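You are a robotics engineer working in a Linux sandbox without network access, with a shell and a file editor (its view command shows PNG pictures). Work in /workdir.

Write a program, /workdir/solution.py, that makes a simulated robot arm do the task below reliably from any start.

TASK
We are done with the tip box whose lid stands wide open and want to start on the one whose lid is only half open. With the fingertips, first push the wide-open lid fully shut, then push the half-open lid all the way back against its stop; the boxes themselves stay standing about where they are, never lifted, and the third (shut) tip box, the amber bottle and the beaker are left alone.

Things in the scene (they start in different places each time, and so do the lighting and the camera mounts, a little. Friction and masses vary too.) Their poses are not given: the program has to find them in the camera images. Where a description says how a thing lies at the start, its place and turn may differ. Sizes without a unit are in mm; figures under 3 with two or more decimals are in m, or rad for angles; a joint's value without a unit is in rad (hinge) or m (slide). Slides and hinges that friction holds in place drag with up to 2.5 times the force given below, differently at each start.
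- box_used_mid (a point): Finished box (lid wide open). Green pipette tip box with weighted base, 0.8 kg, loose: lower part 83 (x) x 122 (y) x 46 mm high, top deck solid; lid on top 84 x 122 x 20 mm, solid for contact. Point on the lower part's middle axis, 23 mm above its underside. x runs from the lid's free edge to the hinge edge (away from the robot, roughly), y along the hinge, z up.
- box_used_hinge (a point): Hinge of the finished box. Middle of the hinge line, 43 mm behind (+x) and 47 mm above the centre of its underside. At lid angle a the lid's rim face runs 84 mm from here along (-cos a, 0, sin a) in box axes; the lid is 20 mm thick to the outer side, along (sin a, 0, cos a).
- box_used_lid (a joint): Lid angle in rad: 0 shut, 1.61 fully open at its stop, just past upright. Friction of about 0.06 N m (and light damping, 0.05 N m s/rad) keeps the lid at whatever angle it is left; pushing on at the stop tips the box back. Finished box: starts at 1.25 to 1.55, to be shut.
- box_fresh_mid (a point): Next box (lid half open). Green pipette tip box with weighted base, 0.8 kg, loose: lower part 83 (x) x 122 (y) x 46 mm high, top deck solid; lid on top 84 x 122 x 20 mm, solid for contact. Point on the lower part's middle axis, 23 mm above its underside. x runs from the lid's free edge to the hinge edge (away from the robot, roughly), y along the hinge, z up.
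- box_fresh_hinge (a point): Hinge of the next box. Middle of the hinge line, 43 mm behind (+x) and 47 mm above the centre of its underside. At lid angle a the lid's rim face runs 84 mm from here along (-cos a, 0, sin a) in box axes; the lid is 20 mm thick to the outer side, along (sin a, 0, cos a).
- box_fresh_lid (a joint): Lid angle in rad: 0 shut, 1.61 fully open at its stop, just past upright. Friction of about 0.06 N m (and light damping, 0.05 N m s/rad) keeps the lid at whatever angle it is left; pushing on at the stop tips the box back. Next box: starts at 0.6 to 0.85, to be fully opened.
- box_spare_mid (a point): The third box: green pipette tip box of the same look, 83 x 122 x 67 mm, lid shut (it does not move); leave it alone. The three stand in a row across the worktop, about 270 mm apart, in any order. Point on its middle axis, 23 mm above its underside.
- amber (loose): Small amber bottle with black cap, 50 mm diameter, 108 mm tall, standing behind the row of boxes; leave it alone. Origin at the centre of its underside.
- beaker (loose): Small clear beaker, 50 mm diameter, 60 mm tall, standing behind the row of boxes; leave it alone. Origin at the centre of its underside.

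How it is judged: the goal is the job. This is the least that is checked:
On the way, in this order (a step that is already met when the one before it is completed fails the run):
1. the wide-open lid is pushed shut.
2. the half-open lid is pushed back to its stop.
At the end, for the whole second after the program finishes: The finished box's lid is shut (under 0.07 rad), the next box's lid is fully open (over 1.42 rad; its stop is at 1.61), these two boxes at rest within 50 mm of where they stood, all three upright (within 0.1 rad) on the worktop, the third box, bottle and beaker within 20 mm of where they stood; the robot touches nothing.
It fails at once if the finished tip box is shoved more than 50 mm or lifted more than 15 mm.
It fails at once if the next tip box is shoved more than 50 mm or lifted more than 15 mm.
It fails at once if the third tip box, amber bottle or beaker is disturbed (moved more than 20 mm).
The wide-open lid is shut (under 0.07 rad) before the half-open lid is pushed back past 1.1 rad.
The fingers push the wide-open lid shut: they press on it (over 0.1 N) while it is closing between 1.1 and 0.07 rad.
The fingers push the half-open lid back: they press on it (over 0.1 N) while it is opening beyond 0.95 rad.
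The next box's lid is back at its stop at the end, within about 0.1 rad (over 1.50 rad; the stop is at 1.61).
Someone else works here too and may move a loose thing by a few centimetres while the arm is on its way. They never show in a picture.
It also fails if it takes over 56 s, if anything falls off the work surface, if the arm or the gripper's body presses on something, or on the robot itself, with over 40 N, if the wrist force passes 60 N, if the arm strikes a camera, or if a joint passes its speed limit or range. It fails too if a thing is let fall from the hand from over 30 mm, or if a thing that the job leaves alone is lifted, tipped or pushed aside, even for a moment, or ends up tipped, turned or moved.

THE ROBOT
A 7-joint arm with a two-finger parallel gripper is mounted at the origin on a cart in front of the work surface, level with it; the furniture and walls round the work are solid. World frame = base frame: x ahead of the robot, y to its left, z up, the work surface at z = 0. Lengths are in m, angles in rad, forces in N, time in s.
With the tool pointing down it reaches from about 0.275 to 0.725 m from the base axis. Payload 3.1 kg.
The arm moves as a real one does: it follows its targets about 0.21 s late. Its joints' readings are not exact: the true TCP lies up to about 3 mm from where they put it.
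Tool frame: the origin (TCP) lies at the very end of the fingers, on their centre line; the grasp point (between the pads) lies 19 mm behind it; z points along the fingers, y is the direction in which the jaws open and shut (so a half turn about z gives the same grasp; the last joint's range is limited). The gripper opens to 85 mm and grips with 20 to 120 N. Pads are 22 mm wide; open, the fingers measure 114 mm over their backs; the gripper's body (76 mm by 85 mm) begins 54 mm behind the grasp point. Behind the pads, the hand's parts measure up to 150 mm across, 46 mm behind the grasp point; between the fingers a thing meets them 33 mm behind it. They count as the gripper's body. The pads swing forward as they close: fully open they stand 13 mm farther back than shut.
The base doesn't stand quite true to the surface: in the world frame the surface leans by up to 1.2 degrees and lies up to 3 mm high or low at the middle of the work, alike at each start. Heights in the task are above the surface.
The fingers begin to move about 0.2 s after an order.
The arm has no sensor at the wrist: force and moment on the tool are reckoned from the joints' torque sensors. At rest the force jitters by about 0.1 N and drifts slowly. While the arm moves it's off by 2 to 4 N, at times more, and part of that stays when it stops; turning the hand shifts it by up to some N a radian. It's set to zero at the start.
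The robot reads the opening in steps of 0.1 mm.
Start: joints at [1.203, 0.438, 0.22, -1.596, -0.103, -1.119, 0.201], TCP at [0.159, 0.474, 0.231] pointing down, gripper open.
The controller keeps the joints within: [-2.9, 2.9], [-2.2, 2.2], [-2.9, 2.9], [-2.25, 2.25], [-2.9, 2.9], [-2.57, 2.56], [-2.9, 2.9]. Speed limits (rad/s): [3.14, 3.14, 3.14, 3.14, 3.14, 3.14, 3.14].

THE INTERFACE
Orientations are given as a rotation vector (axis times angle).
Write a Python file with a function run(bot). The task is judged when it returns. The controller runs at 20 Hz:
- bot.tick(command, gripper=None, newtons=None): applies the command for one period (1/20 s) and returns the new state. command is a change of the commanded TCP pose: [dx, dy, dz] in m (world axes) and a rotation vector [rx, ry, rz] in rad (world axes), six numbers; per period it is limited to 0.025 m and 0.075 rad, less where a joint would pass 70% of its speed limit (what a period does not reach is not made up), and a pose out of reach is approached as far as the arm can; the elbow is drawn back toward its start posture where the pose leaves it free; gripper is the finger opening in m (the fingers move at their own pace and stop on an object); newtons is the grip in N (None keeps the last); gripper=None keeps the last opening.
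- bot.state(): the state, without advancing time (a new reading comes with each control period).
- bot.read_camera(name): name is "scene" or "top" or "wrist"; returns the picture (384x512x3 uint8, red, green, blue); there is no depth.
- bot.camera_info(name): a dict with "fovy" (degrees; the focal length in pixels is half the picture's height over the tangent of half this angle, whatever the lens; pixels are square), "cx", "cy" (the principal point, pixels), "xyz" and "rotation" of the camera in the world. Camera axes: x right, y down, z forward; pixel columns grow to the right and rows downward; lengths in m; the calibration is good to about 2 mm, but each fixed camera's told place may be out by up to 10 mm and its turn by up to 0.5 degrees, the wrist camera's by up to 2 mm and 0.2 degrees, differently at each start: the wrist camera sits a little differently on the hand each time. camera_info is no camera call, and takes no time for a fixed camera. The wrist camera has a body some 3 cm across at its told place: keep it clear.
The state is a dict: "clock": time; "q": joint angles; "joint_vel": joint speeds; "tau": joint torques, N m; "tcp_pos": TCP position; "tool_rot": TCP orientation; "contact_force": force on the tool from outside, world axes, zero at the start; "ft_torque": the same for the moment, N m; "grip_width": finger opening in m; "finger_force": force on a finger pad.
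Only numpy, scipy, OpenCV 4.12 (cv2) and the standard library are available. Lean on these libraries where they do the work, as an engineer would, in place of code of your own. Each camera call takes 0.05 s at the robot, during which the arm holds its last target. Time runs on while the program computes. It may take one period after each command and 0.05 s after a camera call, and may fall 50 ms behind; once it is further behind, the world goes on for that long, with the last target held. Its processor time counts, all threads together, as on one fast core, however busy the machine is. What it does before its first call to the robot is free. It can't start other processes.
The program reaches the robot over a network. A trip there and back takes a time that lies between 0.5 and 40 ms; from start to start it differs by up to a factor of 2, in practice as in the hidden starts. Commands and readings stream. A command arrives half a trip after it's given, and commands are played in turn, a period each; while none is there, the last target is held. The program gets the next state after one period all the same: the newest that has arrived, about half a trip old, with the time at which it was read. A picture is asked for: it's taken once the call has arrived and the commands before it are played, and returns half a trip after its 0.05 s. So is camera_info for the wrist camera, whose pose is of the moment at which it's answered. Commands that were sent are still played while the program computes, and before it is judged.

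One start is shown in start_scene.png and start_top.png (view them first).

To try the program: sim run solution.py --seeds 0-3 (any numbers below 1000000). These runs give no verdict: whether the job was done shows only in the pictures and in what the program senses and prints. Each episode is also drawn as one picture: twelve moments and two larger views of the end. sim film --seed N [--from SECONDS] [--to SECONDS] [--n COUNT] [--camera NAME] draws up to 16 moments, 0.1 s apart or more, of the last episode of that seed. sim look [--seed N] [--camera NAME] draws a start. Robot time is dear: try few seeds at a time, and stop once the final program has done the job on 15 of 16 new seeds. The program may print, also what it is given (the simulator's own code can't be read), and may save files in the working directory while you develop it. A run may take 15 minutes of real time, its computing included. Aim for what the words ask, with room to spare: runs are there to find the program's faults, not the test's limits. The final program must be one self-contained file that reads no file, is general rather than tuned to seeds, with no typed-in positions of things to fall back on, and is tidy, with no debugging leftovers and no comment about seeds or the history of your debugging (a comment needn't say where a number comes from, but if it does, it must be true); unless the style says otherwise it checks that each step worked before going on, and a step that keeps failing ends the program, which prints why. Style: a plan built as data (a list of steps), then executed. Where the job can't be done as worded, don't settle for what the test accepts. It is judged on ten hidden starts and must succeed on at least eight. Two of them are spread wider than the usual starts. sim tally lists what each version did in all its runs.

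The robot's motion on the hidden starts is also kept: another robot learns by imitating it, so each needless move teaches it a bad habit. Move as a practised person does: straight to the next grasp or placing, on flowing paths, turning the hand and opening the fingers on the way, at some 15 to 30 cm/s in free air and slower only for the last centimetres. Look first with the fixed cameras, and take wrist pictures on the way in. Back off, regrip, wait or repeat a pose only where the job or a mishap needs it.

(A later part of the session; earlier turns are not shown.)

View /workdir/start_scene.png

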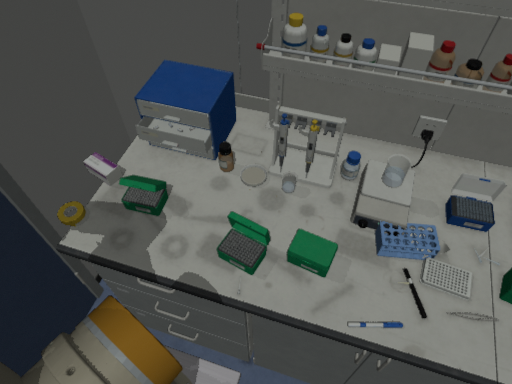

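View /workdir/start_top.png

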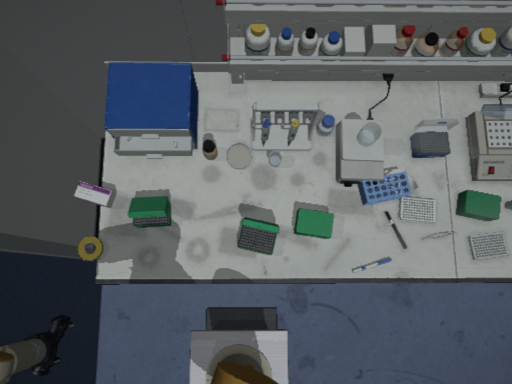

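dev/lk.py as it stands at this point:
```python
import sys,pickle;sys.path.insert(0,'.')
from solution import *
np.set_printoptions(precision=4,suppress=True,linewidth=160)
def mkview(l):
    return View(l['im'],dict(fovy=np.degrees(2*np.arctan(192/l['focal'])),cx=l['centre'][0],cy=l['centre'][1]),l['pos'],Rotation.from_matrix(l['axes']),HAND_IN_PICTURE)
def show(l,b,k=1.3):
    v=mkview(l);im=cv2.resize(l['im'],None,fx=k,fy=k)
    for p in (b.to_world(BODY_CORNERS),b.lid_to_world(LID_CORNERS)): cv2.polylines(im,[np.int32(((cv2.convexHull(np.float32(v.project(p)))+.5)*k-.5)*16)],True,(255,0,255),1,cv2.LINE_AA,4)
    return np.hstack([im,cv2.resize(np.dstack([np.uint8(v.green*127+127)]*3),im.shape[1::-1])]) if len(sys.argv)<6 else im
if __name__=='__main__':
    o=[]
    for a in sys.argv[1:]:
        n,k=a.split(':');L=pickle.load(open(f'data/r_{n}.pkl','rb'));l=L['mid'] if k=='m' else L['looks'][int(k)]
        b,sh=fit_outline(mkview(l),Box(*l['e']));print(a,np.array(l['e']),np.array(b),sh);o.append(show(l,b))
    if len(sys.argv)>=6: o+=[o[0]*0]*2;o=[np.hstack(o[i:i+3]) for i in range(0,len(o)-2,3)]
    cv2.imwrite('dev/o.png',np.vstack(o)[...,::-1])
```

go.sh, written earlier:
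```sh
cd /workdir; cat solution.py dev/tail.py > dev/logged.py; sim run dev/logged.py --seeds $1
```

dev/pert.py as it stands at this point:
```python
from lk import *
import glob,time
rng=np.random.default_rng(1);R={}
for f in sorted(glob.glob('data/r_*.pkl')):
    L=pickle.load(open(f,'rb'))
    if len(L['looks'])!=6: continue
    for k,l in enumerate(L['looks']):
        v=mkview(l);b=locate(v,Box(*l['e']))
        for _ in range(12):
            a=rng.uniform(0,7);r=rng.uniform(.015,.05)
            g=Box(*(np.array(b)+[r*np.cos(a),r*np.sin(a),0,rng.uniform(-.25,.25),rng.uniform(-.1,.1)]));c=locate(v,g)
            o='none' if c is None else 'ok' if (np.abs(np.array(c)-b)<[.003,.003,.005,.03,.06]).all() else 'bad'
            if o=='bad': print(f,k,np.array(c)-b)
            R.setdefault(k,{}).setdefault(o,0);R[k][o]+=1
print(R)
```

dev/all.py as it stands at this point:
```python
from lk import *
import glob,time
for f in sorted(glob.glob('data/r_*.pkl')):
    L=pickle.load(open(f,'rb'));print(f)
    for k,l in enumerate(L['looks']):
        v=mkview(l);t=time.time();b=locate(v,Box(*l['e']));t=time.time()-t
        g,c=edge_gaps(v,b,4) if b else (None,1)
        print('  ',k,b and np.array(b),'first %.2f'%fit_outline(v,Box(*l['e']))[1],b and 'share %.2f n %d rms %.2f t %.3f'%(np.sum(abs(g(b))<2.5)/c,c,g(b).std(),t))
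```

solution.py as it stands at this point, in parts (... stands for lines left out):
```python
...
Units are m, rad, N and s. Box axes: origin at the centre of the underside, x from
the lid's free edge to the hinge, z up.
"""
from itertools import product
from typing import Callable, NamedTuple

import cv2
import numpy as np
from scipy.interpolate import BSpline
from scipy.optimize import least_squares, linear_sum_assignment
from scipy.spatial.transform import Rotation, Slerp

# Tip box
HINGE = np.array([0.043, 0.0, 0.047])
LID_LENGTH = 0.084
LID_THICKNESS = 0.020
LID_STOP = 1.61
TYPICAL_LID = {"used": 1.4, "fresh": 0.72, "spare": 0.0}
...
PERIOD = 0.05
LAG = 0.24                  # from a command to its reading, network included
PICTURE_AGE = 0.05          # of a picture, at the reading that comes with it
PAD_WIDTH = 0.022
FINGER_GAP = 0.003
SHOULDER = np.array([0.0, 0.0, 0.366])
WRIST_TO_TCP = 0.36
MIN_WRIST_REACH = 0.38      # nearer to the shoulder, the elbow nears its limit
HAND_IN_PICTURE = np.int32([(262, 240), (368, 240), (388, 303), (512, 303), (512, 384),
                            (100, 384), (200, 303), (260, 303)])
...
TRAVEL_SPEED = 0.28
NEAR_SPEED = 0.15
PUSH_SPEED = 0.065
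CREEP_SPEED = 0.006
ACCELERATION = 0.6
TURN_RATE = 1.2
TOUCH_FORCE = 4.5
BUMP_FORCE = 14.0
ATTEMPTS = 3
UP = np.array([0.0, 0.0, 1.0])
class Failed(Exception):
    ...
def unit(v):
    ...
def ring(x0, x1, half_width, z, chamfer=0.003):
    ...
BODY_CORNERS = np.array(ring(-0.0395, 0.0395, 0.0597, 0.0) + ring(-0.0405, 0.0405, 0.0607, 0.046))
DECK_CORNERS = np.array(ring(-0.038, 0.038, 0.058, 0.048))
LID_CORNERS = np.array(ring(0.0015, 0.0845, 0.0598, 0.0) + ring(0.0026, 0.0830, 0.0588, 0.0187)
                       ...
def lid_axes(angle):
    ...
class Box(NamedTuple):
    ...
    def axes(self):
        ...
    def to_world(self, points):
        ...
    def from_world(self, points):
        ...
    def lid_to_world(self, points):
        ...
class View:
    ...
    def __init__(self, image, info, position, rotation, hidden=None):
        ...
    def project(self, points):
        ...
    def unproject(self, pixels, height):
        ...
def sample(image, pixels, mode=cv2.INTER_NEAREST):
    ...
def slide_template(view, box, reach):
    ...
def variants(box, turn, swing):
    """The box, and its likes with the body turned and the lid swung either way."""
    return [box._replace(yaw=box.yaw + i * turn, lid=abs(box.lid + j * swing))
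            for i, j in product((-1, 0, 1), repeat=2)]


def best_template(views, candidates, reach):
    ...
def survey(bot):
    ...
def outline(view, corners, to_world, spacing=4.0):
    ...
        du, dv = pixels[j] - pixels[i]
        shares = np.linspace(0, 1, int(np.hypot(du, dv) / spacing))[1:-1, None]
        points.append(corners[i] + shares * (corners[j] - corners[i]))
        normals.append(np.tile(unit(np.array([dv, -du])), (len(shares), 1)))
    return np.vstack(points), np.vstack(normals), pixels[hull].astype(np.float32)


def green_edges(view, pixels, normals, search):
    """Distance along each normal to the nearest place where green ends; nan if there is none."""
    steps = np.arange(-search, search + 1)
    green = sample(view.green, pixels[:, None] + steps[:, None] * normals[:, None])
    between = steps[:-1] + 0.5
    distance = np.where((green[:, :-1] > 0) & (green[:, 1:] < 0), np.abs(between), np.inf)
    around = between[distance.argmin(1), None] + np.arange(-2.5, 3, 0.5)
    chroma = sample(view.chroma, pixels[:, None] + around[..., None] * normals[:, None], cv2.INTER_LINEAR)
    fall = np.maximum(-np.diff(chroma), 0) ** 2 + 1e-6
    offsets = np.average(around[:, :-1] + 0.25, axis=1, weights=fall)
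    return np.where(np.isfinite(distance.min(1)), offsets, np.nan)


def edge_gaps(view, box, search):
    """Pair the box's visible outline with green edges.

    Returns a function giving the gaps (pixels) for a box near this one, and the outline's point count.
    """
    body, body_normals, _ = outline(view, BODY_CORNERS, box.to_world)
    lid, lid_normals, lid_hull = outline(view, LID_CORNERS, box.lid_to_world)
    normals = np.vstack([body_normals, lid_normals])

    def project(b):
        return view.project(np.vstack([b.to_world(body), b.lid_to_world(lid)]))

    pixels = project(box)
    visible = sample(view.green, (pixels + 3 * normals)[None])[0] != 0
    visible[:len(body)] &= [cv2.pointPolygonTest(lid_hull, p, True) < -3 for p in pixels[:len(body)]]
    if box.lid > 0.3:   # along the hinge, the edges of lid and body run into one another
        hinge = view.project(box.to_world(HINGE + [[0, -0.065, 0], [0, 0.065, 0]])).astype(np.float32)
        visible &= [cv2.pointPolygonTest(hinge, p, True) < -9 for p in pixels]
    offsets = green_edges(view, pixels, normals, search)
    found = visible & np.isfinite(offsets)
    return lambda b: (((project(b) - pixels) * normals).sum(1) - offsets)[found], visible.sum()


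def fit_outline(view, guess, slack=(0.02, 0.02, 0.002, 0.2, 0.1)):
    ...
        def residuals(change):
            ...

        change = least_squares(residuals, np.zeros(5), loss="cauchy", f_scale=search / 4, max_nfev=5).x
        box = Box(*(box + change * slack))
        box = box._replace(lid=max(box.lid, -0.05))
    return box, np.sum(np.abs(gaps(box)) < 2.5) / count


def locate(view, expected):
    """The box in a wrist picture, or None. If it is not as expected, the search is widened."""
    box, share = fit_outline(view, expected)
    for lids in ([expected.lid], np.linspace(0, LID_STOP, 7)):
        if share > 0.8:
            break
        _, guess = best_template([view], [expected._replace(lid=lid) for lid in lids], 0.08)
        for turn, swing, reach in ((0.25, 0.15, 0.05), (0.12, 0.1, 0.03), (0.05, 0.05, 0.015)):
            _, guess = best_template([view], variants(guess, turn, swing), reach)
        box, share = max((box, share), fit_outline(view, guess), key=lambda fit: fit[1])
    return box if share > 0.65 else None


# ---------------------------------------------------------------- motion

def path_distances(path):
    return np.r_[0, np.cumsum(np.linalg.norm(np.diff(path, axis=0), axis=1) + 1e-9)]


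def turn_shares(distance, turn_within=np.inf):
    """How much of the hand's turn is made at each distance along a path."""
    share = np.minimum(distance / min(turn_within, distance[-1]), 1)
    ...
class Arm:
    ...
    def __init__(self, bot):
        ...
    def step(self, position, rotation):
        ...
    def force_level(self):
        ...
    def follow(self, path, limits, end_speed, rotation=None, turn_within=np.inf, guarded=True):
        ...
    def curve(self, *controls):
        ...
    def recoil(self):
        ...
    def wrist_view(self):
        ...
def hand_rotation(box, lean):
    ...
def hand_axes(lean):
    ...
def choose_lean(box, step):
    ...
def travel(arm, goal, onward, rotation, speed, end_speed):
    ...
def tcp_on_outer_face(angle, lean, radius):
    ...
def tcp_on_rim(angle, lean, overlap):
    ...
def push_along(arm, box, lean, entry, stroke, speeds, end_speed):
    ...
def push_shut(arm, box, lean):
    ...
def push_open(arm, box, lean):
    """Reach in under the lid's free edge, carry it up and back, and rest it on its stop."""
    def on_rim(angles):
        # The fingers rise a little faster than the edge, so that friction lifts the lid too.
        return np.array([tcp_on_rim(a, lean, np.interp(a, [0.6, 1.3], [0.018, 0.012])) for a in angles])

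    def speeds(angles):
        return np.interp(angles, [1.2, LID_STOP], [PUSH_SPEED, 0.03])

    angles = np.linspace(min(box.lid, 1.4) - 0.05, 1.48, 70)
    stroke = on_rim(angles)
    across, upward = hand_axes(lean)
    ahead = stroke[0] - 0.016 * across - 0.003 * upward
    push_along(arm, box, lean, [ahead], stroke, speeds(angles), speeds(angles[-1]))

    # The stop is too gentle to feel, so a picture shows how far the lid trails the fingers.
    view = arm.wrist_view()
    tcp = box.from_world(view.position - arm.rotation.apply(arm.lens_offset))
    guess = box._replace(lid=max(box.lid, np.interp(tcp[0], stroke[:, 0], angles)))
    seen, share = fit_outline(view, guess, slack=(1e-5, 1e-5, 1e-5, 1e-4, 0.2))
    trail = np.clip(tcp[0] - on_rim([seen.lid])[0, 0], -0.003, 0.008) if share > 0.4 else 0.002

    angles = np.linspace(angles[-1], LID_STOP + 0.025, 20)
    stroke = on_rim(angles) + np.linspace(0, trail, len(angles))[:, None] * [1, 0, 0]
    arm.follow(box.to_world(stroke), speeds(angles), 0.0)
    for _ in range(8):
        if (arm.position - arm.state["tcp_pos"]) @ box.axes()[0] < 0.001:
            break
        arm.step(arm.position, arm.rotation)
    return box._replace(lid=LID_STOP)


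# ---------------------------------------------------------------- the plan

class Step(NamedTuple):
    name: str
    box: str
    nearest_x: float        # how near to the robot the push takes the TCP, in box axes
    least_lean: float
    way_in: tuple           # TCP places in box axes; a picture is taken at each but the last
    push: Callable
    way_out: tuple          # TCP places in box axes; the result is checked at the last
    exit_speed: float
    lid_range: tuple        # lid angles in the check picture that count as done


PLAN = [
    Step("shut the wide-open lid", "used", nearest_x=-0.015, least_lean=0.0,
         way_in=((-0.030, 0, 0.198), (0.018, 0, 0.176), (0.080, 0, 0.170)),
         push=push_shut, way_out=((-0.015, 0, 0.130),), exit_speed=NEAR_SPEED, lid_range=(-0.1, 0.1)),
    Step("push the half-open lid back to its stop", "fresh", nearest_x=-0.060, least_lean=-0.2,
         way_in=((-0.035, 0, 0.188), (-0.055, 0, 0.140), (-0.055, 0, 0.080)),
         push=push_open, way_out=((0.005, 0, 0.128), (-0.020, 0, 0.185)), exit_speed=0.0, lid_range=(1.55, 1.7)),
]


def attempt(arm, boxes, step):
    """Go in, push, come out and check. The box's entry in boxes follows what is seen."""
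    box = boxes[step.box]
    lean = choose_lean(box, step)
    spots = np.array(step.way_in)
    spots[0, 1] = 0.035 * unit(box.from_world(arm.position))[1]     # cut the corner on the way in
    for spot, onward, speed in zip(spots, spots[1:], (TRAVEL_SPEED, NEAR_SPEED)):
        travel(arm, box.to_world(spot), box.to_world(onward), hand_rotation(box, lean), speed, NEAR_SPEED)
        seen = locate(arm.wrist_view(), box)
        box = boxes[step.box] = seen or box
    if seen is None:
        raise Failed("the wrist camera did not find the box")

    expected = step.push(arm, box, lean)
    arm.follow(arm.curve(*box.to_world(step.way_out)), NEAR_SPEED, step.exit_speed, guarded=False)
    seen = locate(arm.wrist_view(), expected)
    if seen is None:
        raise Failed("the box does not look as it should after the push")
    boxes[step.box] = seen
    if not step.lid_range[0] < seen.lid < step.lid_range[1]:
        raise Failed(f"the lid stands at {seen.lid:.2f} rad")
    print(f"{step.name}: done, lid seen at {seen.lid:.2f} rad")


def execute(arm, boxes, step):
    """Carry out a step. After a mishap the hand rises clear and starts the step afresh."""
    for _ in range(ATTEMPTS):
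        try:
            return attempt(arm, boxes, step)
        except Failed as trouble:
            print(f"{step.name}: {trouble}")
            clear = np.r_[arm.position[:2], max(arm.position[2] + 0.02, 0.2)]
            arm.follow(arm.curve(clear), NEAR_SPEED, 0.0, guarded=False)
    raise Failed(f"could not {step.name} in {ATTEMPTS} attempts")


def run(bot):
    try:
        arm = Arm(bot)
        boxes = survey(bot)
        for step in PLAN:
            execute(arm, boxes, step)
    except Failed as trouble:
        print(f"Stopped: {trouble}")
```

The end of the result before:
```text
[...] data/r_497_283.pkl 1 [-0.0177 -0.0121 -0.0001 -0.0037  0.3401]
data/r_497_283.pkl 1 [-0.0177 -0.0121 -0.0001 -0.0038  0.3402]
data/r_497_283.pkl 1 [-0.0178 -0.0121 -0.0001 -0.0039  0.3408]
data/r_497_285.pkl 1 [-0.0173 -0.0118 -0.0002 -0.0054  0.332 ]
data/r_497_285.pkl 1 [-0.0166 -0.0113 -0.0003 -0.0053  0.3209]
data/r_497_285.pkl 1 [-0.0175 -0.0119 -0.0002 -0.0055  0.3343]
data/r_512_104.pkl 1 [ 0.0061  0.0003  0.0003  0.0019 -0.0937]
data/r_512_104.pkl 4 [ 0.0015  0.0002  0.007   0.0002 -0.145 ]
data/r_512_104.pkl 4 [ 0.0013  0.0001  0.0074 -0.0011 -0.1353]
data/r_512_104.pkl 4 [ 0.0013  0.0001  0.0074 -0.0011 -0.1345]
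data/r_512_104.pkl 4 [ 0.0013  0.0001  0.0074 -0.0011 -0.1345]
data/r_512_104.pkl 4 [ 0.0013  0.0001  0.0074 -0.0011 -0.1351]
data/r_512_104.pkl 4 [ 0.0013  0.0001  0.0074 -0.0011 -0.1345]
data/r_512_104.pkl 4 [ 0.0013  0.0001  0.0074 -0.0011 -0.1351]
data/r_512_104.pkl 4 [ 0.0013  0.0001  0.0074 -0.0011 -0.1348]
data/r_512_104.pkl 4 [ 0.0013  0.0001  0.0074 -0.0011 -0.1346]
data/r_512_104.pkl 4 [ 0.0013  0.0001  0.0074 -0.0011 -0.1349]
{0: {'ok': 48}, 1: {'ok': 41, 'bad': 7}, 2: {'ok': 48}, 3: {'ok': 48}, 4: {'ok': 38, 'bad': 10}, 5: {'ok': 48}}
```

```bash
cd /workdir; python3 - <<'E'
s=open('solution.py').read()
def rep(a,b):
    global s
    assert s.count(a)==1,a
    s=s.replace(a,b)
a=s.index("def locate");b=s.index("# ---------------------------------------------------------------- motion")
s=s[:a]+'''def locate(view, expected):
    """The box in a wrist picture, or None. Sought as expected, then moved, then with its lid anywhere."""
    def merit(fit):
        return fit[1] - min(0.5 * abs(fit[0].lid - expected.lid), 0.15)

    best = fit_outline(view, expected)
    for lids, swing in (([expected.lid], 0.0), (np.linspace(0, LID_STOP, 7), 0.07)):
        if merit(best) > 0.84:
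            break
        _, guess = best_template([view], [expected._replace(lid=lid) for lid in lids], 0.08)
        for turn, reach in ((0.25, 0.05), (0.12, 0.03), (0.05, 0.015)):
            _, guess = best_template([view], variants(guess, turn, swing), reach)
        best = max(best, fit_outline(view, guess), key=merit)
    return best[0] if best[1] > 0.7 else None


'''+s[b:]
rep('''    return [box._replace(yaw=box.yaw + i * turn, lid=abs(box.lid + j * swing))
            for i, j in product((-1, 0, 1), repeat=2)]''','''    return {box._replace(yaw=box.yaw + i * turn, lid=max(box.lid + j * swing, 0.0))
            for i, j in product((-1, 0, 1), repeat=2)}''')
a=s.index("def attempt");b=s.index("def run(bot)")
s=s[:a]+'''def attempt(arm, boxes, step):
    """Go in, push, come out and look. The box's entry in boxes follows what is seen."""
    box = boxes[step.box]
    lean = choose_lean(box, step)
    spots = np.array(step.way_in)
    spots[0, 1] = 0.035 * unit(box.from_world(arm.position))[1]     # cut the corner on the way in
    for spot, onward, speed in zip(spots, spots[1:], (TRAVEL_SPEED, NEAR_SPEED)):
        travel(arm, box.to_world(spot), box.to_world(onward), hand_rotation(box, lean), speed, NEAR_SPEED)
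        seen = locate(arm.wrist_view(), box)
        box = boxes[step.box] = seen or box
    if seen is None:
        raise Failed("the wrist camera did not find the box")
    if step.is_done(box.lid):
        return

    expected = boxes[step.box] = step.push(arm, box, lean)
    arm.follow(arm.curve(*box.to_world(step.way_out)), NEAR_SPEED, step.exit_speed, guarded=False)
    seen = locate(arm.wrist_view(), expected)
    if seen is None:
        raise Failed("the box does not look as it should after the push")
    boxes[step.box] = seen
    if not step.is_done(seen.lid):
        raise Failed(f"the lid stands at {seen.lid:.2f} rad")


def execute(arm, boxes, step):
    """Carry out a step. After a mishap the hand rises clear and starts the step afresh."""
    for _ in range(ATTEMPTS):
        try:
            attempt(arm, boxes, step)
            print(f"{step.name}: done, lid seen at {boxes[step.box].lid:.2f} rad")
            return
        except Failed as trouble:
            print(f"{step.name}: {trouble}")
            clear = np.r_[arm.position[:2], max(arm.position[2] + 0.02, 0.2)]
            arm.follow(arm.curve(clear), NEAR_SPEED, 0.0, guarded=False)
    raise Failed(f"could not {step.name} in {ATTEMPTS} attempts")


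'''+s[b:]
rep("    lid_range: tuple        # lid angles in the check picture that count as done","    is_done: Callable       # of the lid angle seen")
rep(", lid_range=(-0.1, 0.1)),",",\n         is_done=lambda lid: lid < 0.06),")
rep(", lid_range=(1.55, 1.7)),",",\n         is_done=lambda lid: lid > 1.56),")
open('solution.py','w').write(s)
E
sed -i 's/rng.uniform(-.1,.1)/rng.uniform(-1,1)*(.08 if k in (0,3) else .02)/; s/range(12)/range(25)/' dev/pert.py; OMP_NUM_THREADS=1 python3 dev/pert.py;  OMP_NUM_THREADS=1 python3 dev/all.py | grep -A7 -E '469|505'; sh dev/go.sh 6-11
```

```text
data/r_512_104.pkl 3 [ 0.0014 -0.0001  0.0014 -0.0011 -0.0703]
data/r_512_104.pkl 4 [ 0.0013  0.0001  0.0074 -0.0012 -0.1335]
{0: {'ok': 100}, 1: {'ok': 100}, 2: {'ok': 100}, 3: {'ok': 99, 'bad': 1}, 4: {'ok': 99, 'bad': 1}, 5: {'ok': 100}}
data/r_469_-34.pkl
   0 [ 0.4776 -0.041  -0.0039  0.0104  1.3276] first 0.98 share 0.98 n 167 rms 0.76 t 0.016
   1 [ 0.4776 -0.0404 -0.0026  0.0092  1.3246] first 0.99 share 0.99 n 151 rms 0.35 t 0.015
   2 [ 0.4779 -0.0404 -0.0019  0.0099  0.0009] first 0.91 share 0.91 n 151 rms 0.22 t 0.017
   3 [ 0.4781 -0.0403 -0.0033  0.0091  0.0027] first 0.35 share 0.91 n 93 rms 1.16 t 0.075
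   4 [ 0.4776 -0.0406 -0.0033  0.0082  0.0122] first 0.20 share 0.91 n 99 rms 1.25 t 0.085
   5 [ 0.4774 -0.0403 -0.004   0.0113  0.0076] first 0.00 share 0.91 n 91 rms 1.14 t 0.069
   6 [ 0.4789 -0.0406 -0.0033  0.0083  0.0096] first 0.29 share 0.91 n 99 rms 1.14 t 0.090
--
data/r_505_32.pkl
   0 [ 0.5077  0.0307 -0.0052  0.3809  1.4492] first 0.99 share 0.99 n 129 rms 0.62 t 0.019
   1 [ 0.5069  0.0321 -0.0008  0.3771  1.4371] first 0.98 share 0.98 n 153 rms 0.24 t 0.016
   2 [0.5072 0.0329 0.0018 0.3766 0.0021] first 0.90 share 0.90 n 135 rms 0.87 t 0.018
   3 [ 0.5566 -0.1988 -0.0038 -0.2282  0.796 ] first 0.93 share 0.93 n 153 rms 0.79 t 0.018
   4 [ 0.5574 -0.1961 -0.0022 -0.2248  0.7971] first 0.98 share 0.97 n 151 rms 0.73 t 0.017
   5 [ 0.5572 -0.1957 -0.0028 -0.2285  1.602 ] first 1.00 share 1.00 n 124 rms 0.33 t 0.015
   6 [ 0.5562 -0.1961 -0.0037 -0.2285  1.6019] first 0.61 share 1.00 n 109 rms 0.31 t 0.088
seed 6: ran (14.34 s, 0.27 s of it while the program computed)
  peaks (forces smoothed over 0.04 s; joint_speed as a share of its limit): {'wrist_N': 18.5, 'joint_speed': 0.25}
  printed:
    {'used': [0.579, 0.136, -0.127], 'fresh': [0.452, 0.311, 0.319], 'spare': [0.473, -0.268, 0.384]}
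     t=2.56 look [ 0.5712  0.1262 -0.0007 -0.0869  1.4923] d mm [ -8. -10.  -1.  40.  92.]
     t=3.09 look [ 0.571   0.1258  0.0007 -0.0906  1.4866] d mm [-0. -0.  1. -4. -6.]
     t=6.83 recoil, tip height over model shut lid mm -0.9
     t=7.38 look [ 0.5721  0.1257  0.0016 -0.089   0.0073] d mm [ 1. -0.  1.  2.  7.]
    shut the wide-open lid: done, lid seen at 0.01 rad
     t=8.47 look [0.4495 0.303  0.0025 0.3109 0.6753] d mm [-3. -8.  3. -8. 45.]
     t=9.00 look [0.4492 0.3035 0.0028 0.3136 0.668 ] d mm [-0.  1.  0.  3. -7.]
       mid: model 1.344 seen 1.335 share 0.98 free [ 0.1 -0.3  0.1 -0.1 -9.1] 0.98
     t=12.78 look [0.4489 0.3035 0.0023 0.3107 1.6009] d mm [-0.  0. -0. -3. -9.]
    push the half-open lid back to its stop: done, lid seen at 1.60 rad
     min q4 -2.03 max|q7| 0.80
     log 578_136
seed 7: ran (14.24 s, 0.24 s of it while the program computed)
  peaks (forces smoothed over 0.04 s; joint_speed as a share of its limit): {'wrist_N': 14.79, 'joint_speed': 0.28}
  printed:
    {'used': [0.576, -0.058, 0.127], 'fresh': [0.526, -0.231, 0.192], 'spare': [0.49, 0.298, -0.065]}
     t=3.02 look [ 0.5784 -0.0646 -0.0052  0.1368  1.3926] d mm [ 2. -6. -5. 10. 83.]
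     t=3.60 look [ 0.5767 -0.0615 -0.0023  0.1355  1.3884] d mm [-2.  3.  3. -1. -4.]
     t=6.97 recoil, tip height over model shut lid mm 0.4
     t=7.53 look [ 0.5774 -0.0611  0.0001  0.1377  0.0054] d mm [1. 0. 2. 2. 5.]
    shut the wide-open lid: done, lid seen at 0.01 rad
     t=8.51 look [ 0.5262 -0.2355 -0.0039  0.165   0.8429] d mm [  0.  -4.  -4. -27.  33.]
     t=9.08 look [ 0.5257 -0.2354 -0.0043  0.1649  0.8442] d mm [-0.  0. -0. -0.  1.]
       mid: model 1.334 seen 1.320 share 0.97 free [ -0.1   0.3   1.7   0.4 -11.8] 0.98
     t=12.69 look [ 0.5256 -0.235  -0.0029  0.1642  1.611 ] d mm [-0.  0.  1. -1.  1.]
    push the half-open lid back to its stop: done, lid seen at 1.61 rad
     min q4 -2.05 max|q7| 0.96
     log 576_-58
seed 8: ran (13.79 s, 0.35 s of it while the program computed)
  peaks (forces smoothed over 0.04 s; joint_speed as a share of its limit): {'wrist_N': 11.96, 'joint_speed': 0.17}
  printed:
    {'used': [0.624, 0.252, 0.319], 'fresh': [0.548, 0.079, 0.192], 'spare': [0.518, -0.282, -0.192]}
     t=2.45 look [ 0.6233  0.2488 -0.0014  0.3246  1.2846] d mm [ -1.  -3.  -1.   6. -25.]
     t=2.99 look [ 0.6209  0.2502 -0.0002  0.3245  1.2864] d mm [-2.  1.  1. -0.  2.]
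     t=6.12 recoil, tip height over model shut lid mm 0.7
     t=6.67 look [0.6214 0.2504 0.0031 0.3246 0.0016] d mm [1. 0. 3. 0. 2.]
    shut the wide-open lid: done, lid seen at 0.00 rad
     t=7.72 look [0.5413 0.0799 0.005  0.1969 0.5993] d mm [ -7.   1.   5.   5. -31.]
     t=8.34 look [ 0.5423  0.0784 -0.0015  0.1969  0.6343] d mm [ 1. -2. -6.  0. 35.]
       mid: model 1.349 seen 1.344 share 0.98 free [-0.1  0.2  0.9 -0.2 -3.2] 0.98
     t=12.22 look [ 0.5425  0.0787 -0.0007  0.1948  1.5848] d mm [  0.   0.   1.  -2. -25.]
    push the half-open lid back to its stop: done, lid seen at 1.58 rad
     min q4 -2.08 max|q7| 0.35
     log 624_251
seed 9: ran (14.29 s, 0.23 s of it while the program computed)
  peaks (forces smoothed over 0.04 s; joint_speed as a share of its limit): {'wrist_N': 14.43, 'joint_speed': 0.57}
  printed:
    {'used': [0.567, 0.214, -0.703], 'fresh': [0.436, 0.07, 0.0], 'spare': [0.489, -0.275, -0.384]}
     t=2.68 look [ 0.5622  0.2008  0.0013 -0.6575  1.3546] d mm [ -5. -13.   1.  45. -45.]
     t=3.23 look [ 0.5609  0.2018  0.001  -0.6575  1.3729] d mm [-1.  1. -0. -0. 18.]
     t=6.82 recoil, tip height over model shut lid mm -0.5
     t=7.37 look [ 0.5614  0.2025  0.0038 -0.656   0.0017] d mm [1. 1. 3. 2. 2.]
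    shut the wide-open lid: done, lid seen at 0.00 rad
     t=8.52 look [ 0.4295  0.061  -0.0008  0.0319  0.7963] d mm [-6. -9. -1. 32. 76.]
     t=9.12 look [ 0.4324  0.0615 -0.0003  0.0271  0.7696] d mm [  3.   0.   0.  -5. -27.]
       mid: model 1.374 seen 1.378 share 0.99 free [-0.1  0.   0.5  1.2  7.5] 0.99
     t=12.70 look [0.4322 0.0618 0.0002 0.0251 1.611 ] d mm [-0.  0.  1. -2.  1.]
    push the half-open lid back to its stop: done, lid seen at 1.61 rad
     min q4 -2.11 max|q7| 1.72
     log 567_213
seed 10: ran (16.12 s, 0.24 s of it while the program computed)
  peaks (forces smoothed over 0.04 s; joint_speed as a share of its limit): {'wrist_N': 16.89, 'joint_speed': 0.29}
  printed:
    {'used': [0.501, -0.301, -0.127], 'fresh': [0.574, 0.181, 0.065], 'spare': [0.463, -0.008, -0.065]}
     t=3.73 look [ 0.4983 -0.3072 -0.0074 -0.0959  1.5169] d mm [-2. -6. -7. 31. 27.]
     t=4.32 look [ 0.4988 -0.3064 -0.0047 -0.0982  1.5039] d mm [  0.   1.   3.  -2. -13.]
     t=7.81 recoil, tip height over model shut lid mm 1.2
     t=8.36 look [ 0.4989 -0.306  -0.0042 -0.0997  0.0095] d mm [ 0.  0.  1. -2. 10.]
    shut the wide-open lid: done, lid seen at 0.01 rad
     t=10.34 look [ 0.5707  0.1725 -0.0013  0.076   0.8018] d mm [-3. -8. -1. 11. -8.]
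     t=10.93 look [ 0.5713  0.1732 -0.0012  0.0768  0.8007] d mm [ 1.  1.  0.  1. -1.]
       mid: model 1.340 seen 1.312 share 0.96 free [ -0.8  -0.5   0.1   0.8 -16.4] 0.99
     t=14.55 look [ 0.5703  0.1731 -0.0013  0.0763  1.6055] d mm [-1. -0. -0. -1. -4.]
    push the half-open lid back to its stop: done, lid seen at 1.61 rad
     min q4 -2.09 max|q7| 0.71
     log 500_-300
seed 11: ran (14.87 s, 0.31 s of it while the program computed)
  peaks (forces smoothed over 0.04 s; joint_speed as a share of its limit): {'wrist_N': 12.45, 'joint_speed': 0.23}
  printed:
    {'used': [0.598, -0.07, -0.449], 'fresh': [0.481, 0.159, -0.192], 'spare': [0.459, -0.305, 0.449]}
     t=3.16 look [ 0.6083 -0.0738 -0.0043 -0.4262  1.4854] d mm [10. -4. -4. 23. 85.]
     t=3.75 look [ 0.6073 -0.072  -0.0034 -0.4283  1.4921] d mm [-1.  2.  1. -2.  7.]
     t=7.09 recoil, tip height over model shut lid mm 2.0
     t=7.64 look [ 0.607  -0.0708 -0.     -0.429   0.0113] d mm [-0.  1.  3. -1. 11.]
    shut the wide-open lid: done, lid seen at 0.01 rad
     t=8.94 look [ 0.4885  0.1605  0.0037 -0.1762  0.6155] d mm [   8.    1.    4.   16. -104.]
     t=9.49 look [ 0.4903  0.1573 -0.0023 -0.173   0.7392] d mm [  2.  -3.  -6.   3. 124.]
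       mid: model 1.352 seen 1.323 share 0.90 free [  0.1  -0.5   2.   -1.  -23. ] 0.98
     t=13.28 look [ 0.4896  0.1569 -0.0005 -0.1748  1.612 ] d mm [-1. -0.  2. -2.  2.]
    push the half-open lid back to its stop: done, lid seen at 1.61 rad
     min q4 -1.98 max|q7| 0.92
     log 598_-70
seed 6 drawn, picture: /workdir/pics/film_17_6.png
seed 7 drawn, picture: /workdir/pics/film_17_7.png
seed 8 drawn, picture: /workdir/pics/film_17_8.png
seed 9 drawn, picture: /workdir/pics/film_17_9.png
seed 10 drawn, picture: /workdir/pics/film_17_10.png
seed 11 drawn, picture: /workdir/pics/film_17_11.png
6 run
```

```bash
cd /workdir; cat > dev/df.py <<'E'
from lk import *
o=[]
for n in sys.argv[1:]:
    L=pickle.load(open(f'data/r_{n}.pkl','rb'));a=L['pics'][0][1];b=L['end'][0][1]
    o.append(cv2.resize(np.hstack([x[120:290,90:400] for x in (a,b)]),None,fx=1.5,fy=1.5))
    S=L['st'];bx=Box(*L['looks'][-1]['b']);n0=L['looks'][-2]['n'];p=bx.from_world(np.array([s['tcp_pos'] for s in S[n0:]]));F=np.array([s['contact_force'] for s in S[n0:]])@bx.axes()[0]
    k=p[:,0].argmax();print(n,'%.3f'%bx.lid,'xmax %.1f'%(p[k,0]*1e3),'Fx',np.convolve(F,np.ones(3)/3,'same')[k-21:k+13:3].round(1))
if len(o)%2:o.append(o[0]*0)
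cv2.imwrite('dev/o2.png',np.vstack([np.hstack(o[i:i+2]) for i in range(0,len(o),2)])[...,::-1])
E
python3 dev/df.py 578_136 576_-58 624_251 567_213 500_-300 598_-70 497_285 449_-303 439_90 512_104; python3 dev/lk.py 598_-70:3 598_-70:4 624_251:3 624_251:4 624_251:m 624_251:5
```

View /workdir/dev/o.png

View /workdir/dev/o2.png

```text
578_136 1.601 xmax 37.5 Fx [-1.7 -1.6 -1.5 -1.8 -1.4 -1.1 -1.7 -1.9  0.   0.7  1.3  0.5]
576_-58 1.611 xmax 39.0 Fx [-2.8 -2.7 -2.7 -1.8 -2.1 -2.3 -3.2 -1.7  0.2 -1.6 -1.1 -0.9]
624_251 1.585 xmax 36.8 Fx [-1.9 -2.4 -1.7 -2.3 -2.4 -1.8 -2.  -0.9 -0.  -0.4 -0.7 -0.2]
567_213 1.611 xmax 36.1 Fx [-3.8 -3.5 -3.8 -3.7 -3.6 -4.2 -4.2 -4.1 -2.3 -1.4 -2.4 -1.8]
500_-300 1.606 xmax 39.8 Fx [-0.  -0.8 -0.9 -1.3 -0.6 -0.9 -2.  -1.6  1.5  2.1  1.5  0.8]
598_-70 1.612 xmax 39.4 Fx [-3.6 -3.6 -3.7 -3.8 -3.7 -4.2 -3.3 -3.7 -2.1 -1.  -1.2 -1.9]
497_285 1.594 xmax 40.1 Fx [-1.8 -1.9 -2.5 -2.8 -2.7 -2.8 -2.  -2.7 -0.8 -0.9 -0.6 -0.7]
449_-303 1.594 xmax 36.8 Fx [ 0.4 -0.3  0.5  0.5  0.4 -0.5 -1.5 -0.2  3.8  3.3  2.5  2.1]
439_90 1.579 xmax 37.5 Fx [4.5 4.2 3.8 4.1 3.2 2.7 3.6 3.8 7.4 6.8 6.2 5.6]
512_104 1.611 xmax 37.4 Fx [-4.8 -5.3 -4.6 -4.6 -5.3 -5.3 -5.2 -5.3 -3.4 -3.  -3.9 -2.7]
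598_-70:3 [ 0.4807  0.159   0.     -0.192   0.72  ] [ 0.4885  0.1605  0.0037 -0.1762  0.6155] 0.9196428571428571
598_-70:4 [ 0.4885  0.1605  0.0037 -0.1762  0.6155] [ 0.4921  0.1569  0.0166 -0.1741  0.3897] 0.8013698630136986
624_251:3 [0.5483 0.0793 0.     0.192  0.63  ] [0.5413 0.0799 0.005  0.1969 0.5991] 0.797979797979798
624_251:4 [0.5413 0.0799 0.005  0.1969 0.5993] [ 0.5423  0.0784 -0.0015  0.1969  0.6343] 0.9207317073170732
624_251:m [ 0.5423  0.0784 -0.0015  0.1969  1.3487] [ 0.5422  0.0786 -0.0006  0.1967  1.3455] 0.9817073170731707
624_251:5 [ 0.5423  0.0784 -0.0015  0.1969  1.61  ] [ 0.5425  0.0787 -0.0007  0.1948  1.5848] 0.9922480620155039
```

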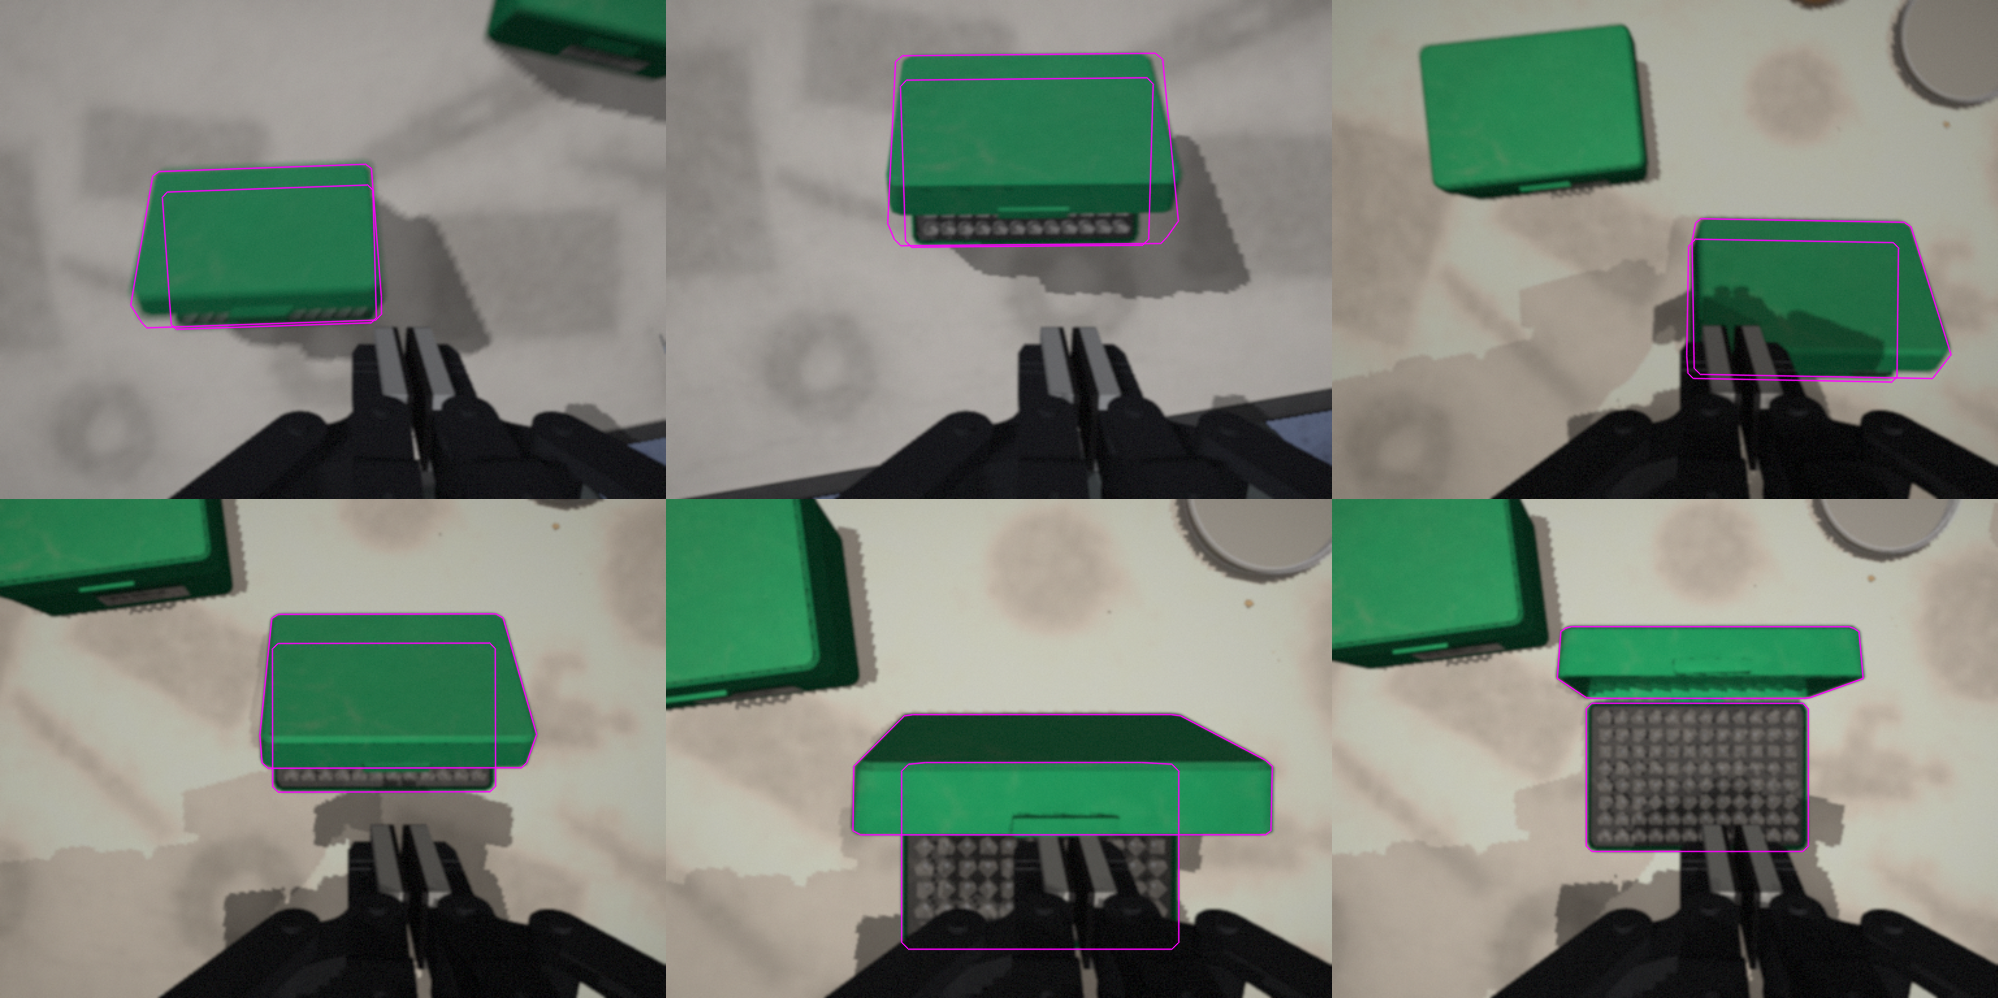

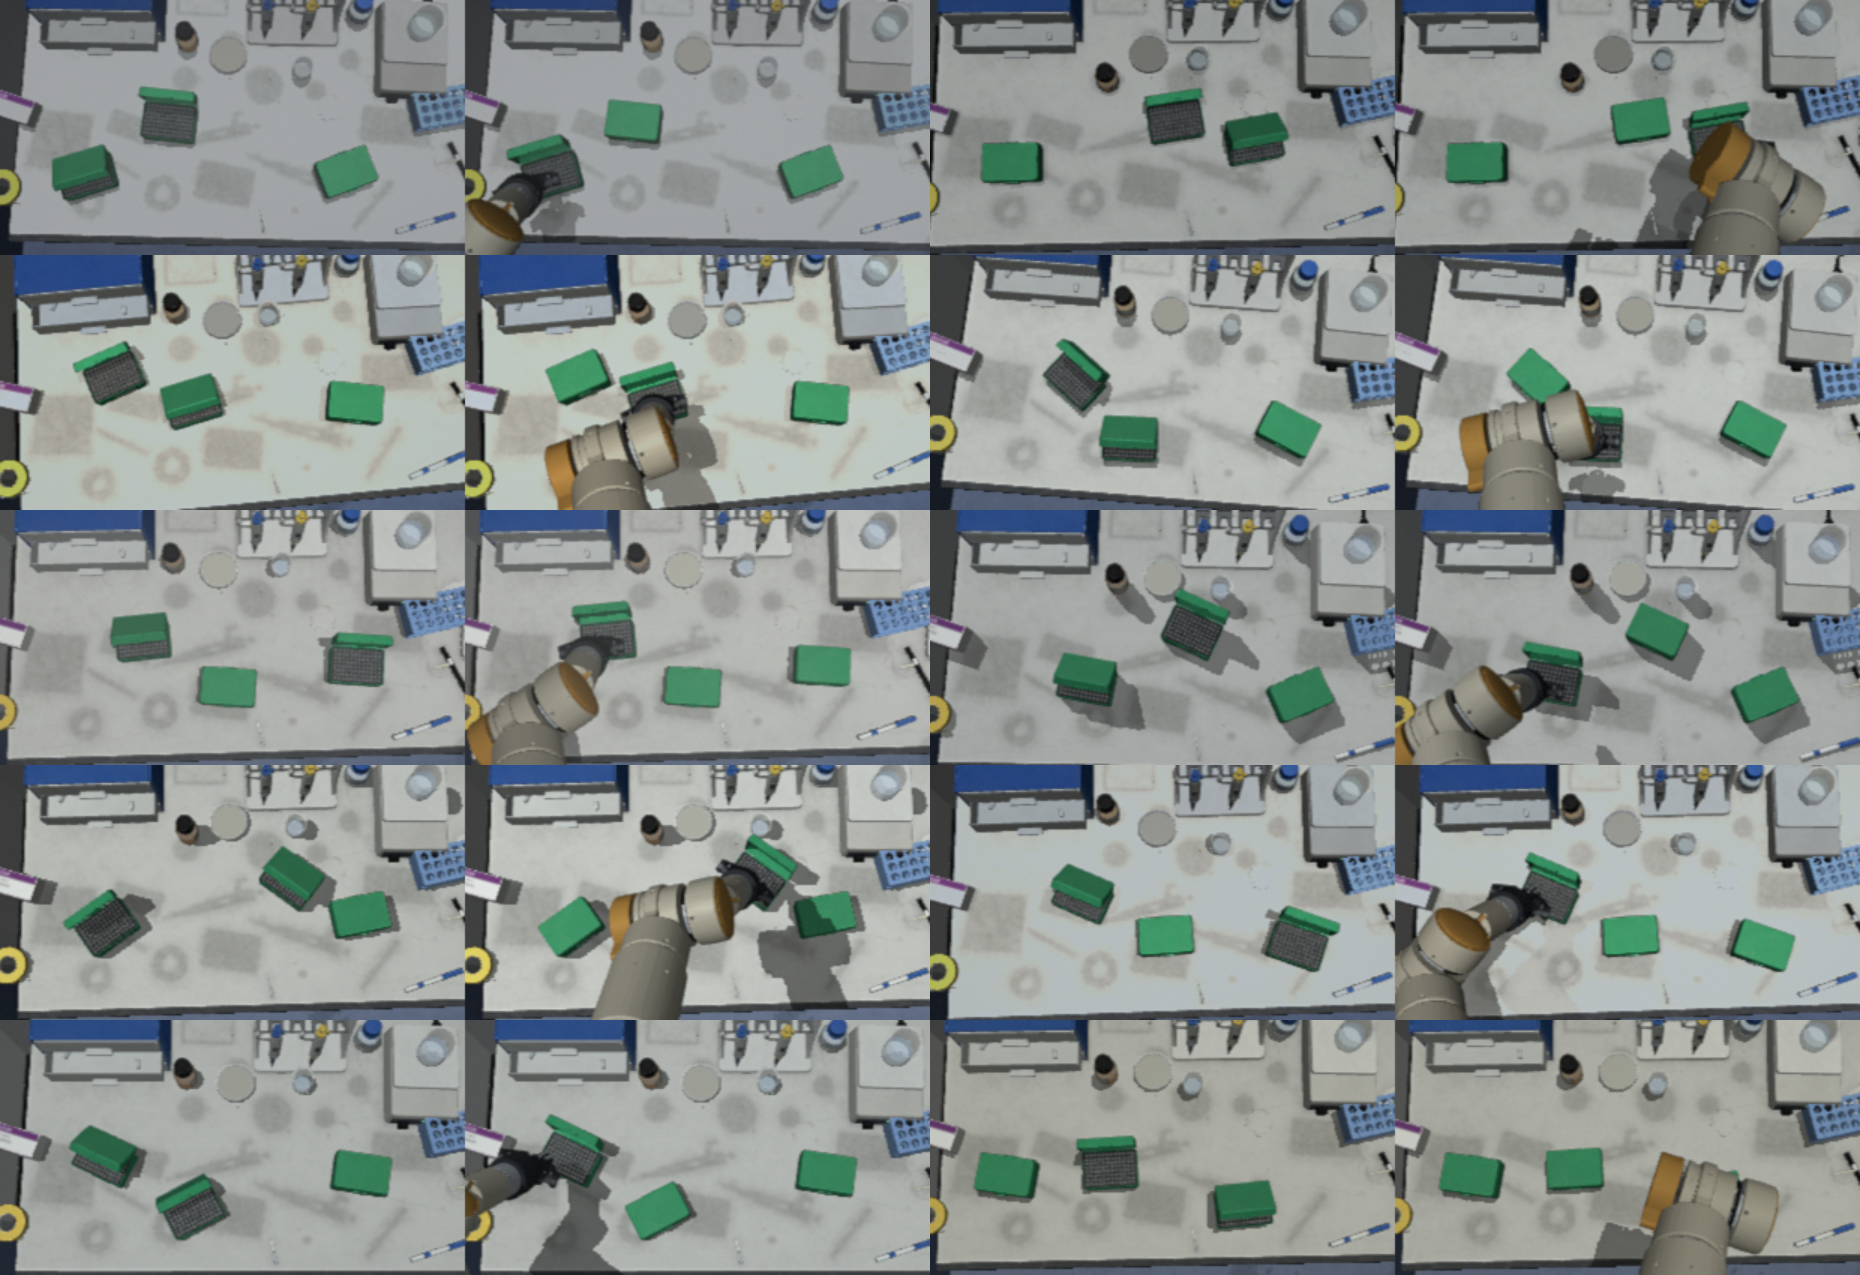

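```bash
cd /workdir; python3 - <<'E'
s=open('solution.py').read()
def rep(a,b):
    global s
    assert s.count(a)==1,a
    s=s.replace(a,b)
rep('''def green_edges(view, pixels, normals, search):
    """Distance along each normal to the nearest place where green ends; nan if there is none."""
    steps = np.arange(-search, search + 1)
    green = sample(view.green, pixels[:, None] + steps[:, None] * normals[:, None])
    between = steps[:-1] + 0.5
    distance = np.where((green[:, :-1] > 0) & (green[:, 1:] < 0), np.abs(between), np.inf)
''','''def green_edges(view, pixels, normals, search, depth):
    """Distance along each normal to the nearest end of a green run depth pixels long; nan if none."""
    steps = np.arange(-search - depth + 1, search + 1)
    green = sample(view.green, pixels[:, None] + steps[:, None] * normals[:, None])
    runs = sliding_window_view(green, depth + 1, axis=1)
    between = steps[depth:] - 0.5
    distance = np.where((runs[..., :-1].min(2) > 0) & (runs[..., -1] < 0), np.abs(between), np.inf)
''')
rep("import numpy as np\n","import numpy as np\nfrom numpy.lib.stride_tricks import sliding_window_view\n")
rep('''    offsets = green_edges(view, pixels, normals, search)
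''','''    # Only the lid is broadly green, which keeps its edges from being paired with the body's thin rim.
    offsets = np.r_[green_edges(view, pixels[:len(body)], body_normals, search, 1),
                    green_edges(view, pixels[len(body):], lid_normals, search, 10)]
''')
rep("LID_STOP + 0.025","LID_STOP + 0.05")
open('solution.py','w').write(s)
E
cat > dev/pert2.py <<'E'
from lk import *
import glob,time
rng=np.random.default_rng(1);R={}
for f in sorted(glob.glob('data/r_*.pkl')):
    L=pickle.load(open(f,'rb'))
    if len(L['looks'])!=6: continue
    K=L['looks']
    for k in (0,1,3,4):
        v=mkview(K[k]);ref=Box(*K[1 if k<2 else 4]['b']);b=fit_outline(v,ref)[0];c=locate(v,Box(*K[k]['e']))
        if k>2: print(f,k,'as run',((np.array(c)-ref)*1e3).round(0),'%.2f'%fit_outline(v,c)[1])
        for j in range(16):
            a=rng.uniform(0,7);r=rng.uniform(.0,.015) if j<10 else rng.uniform(.02,.05)
            g=Box(*(np.array(b)+[r*np.cos(a),r*np.sin(a),rng.uniform(-.004,.004),rng.uniform(-.1,.1),rng.uniform(-1,1)*(.12 if k in(0,3) else .06)]));c=locate(v,g)
            o='none' if c is None else 'ok' if (np.abs(np.array(c)-b)<[.003,.003,.005,.03,.06]).all() else 'bad'
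            if o=='bad': print('      ',f,k,j,np.array(c)-b,'%.2f'%fit_outline(v,c)[1])
            R.setdefault(k,{}).setdefault(o,0);R[k][o]+=1
print(R)
E
OMP_NUM_THREADS=1 python3 dev/pert2.py
```

```text
data/r_439_90.pkl 3 as run [ 0.  1.  1. -1.  1.] 0.98
data/r_439_90.pkl 4 as run [0. 0. 1. 0. 1.] 0.99
data/r_497_283.pkl 3 as run [-1.  0.  0.  2.  9.] 0.97
data/r_497_283.pkl 4 as run [0. 0. 1. 0. 3.] 0.92
data/r_497_285.pkl 3 as run [-1. -1. -1.  2.  8.] 0.86
data/r_497_285.pkl 4 as run [ 0. -0.  1.  1.  1.] 0.91
data/r_500_-300.pkl 3 as run [-1. -1. -0. -1.  1.] 0.99
data/r_500_-300.pkl 4 as run [ 0. -0. -0. -0.  0.] 0.97
data/r_512_104.pkl 3 as run [ -0.  -1.   2.   2. -21.] 1.00
data/r_512_104.pkl 4 as run [ 0.  0.  1. -0.  1.] 0.91
data/r_567_213.pkl 3 as run [-3. -1. -1.  5. 26.] 0.88
data/r_567_213.pkl 4 as run [-0. -0. -0. -0.  0.] 0.92
data/r_576_-58.pkl 3 as run [ 0. -0.  0.  0. -1.] 0.89
data/r_576_-58.pkl 4 as run [-0.  0.  0. -0. -0.] 0.99
data/r_578_136.pkl 3 as run [ 0. -1. -0. -3.  7.] 0.91
data/r_578_136.pkl 4 as run [-0. -0. -0.  0.  0.] 0.92
data/r_598_-70.pkl 3 as run [-3.  4. -3. -6. 10.] 0.90
data/r_598_-70.pkl 4 as run [-0. -0. -0.  0.  0.] 0.91
data/r_624_251.pkl 3 as run [ -1.   2.   6.  -0. -35.] 0.80
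data/r_624_251.pkl 4 as run [0. 0. 0. 0. 0.] 0.92
{0: {'ok': 159, 'none': 1}, 1: {'ok': 160}, 3: {'ok': 160}, 4: {'ok': 160}}
```

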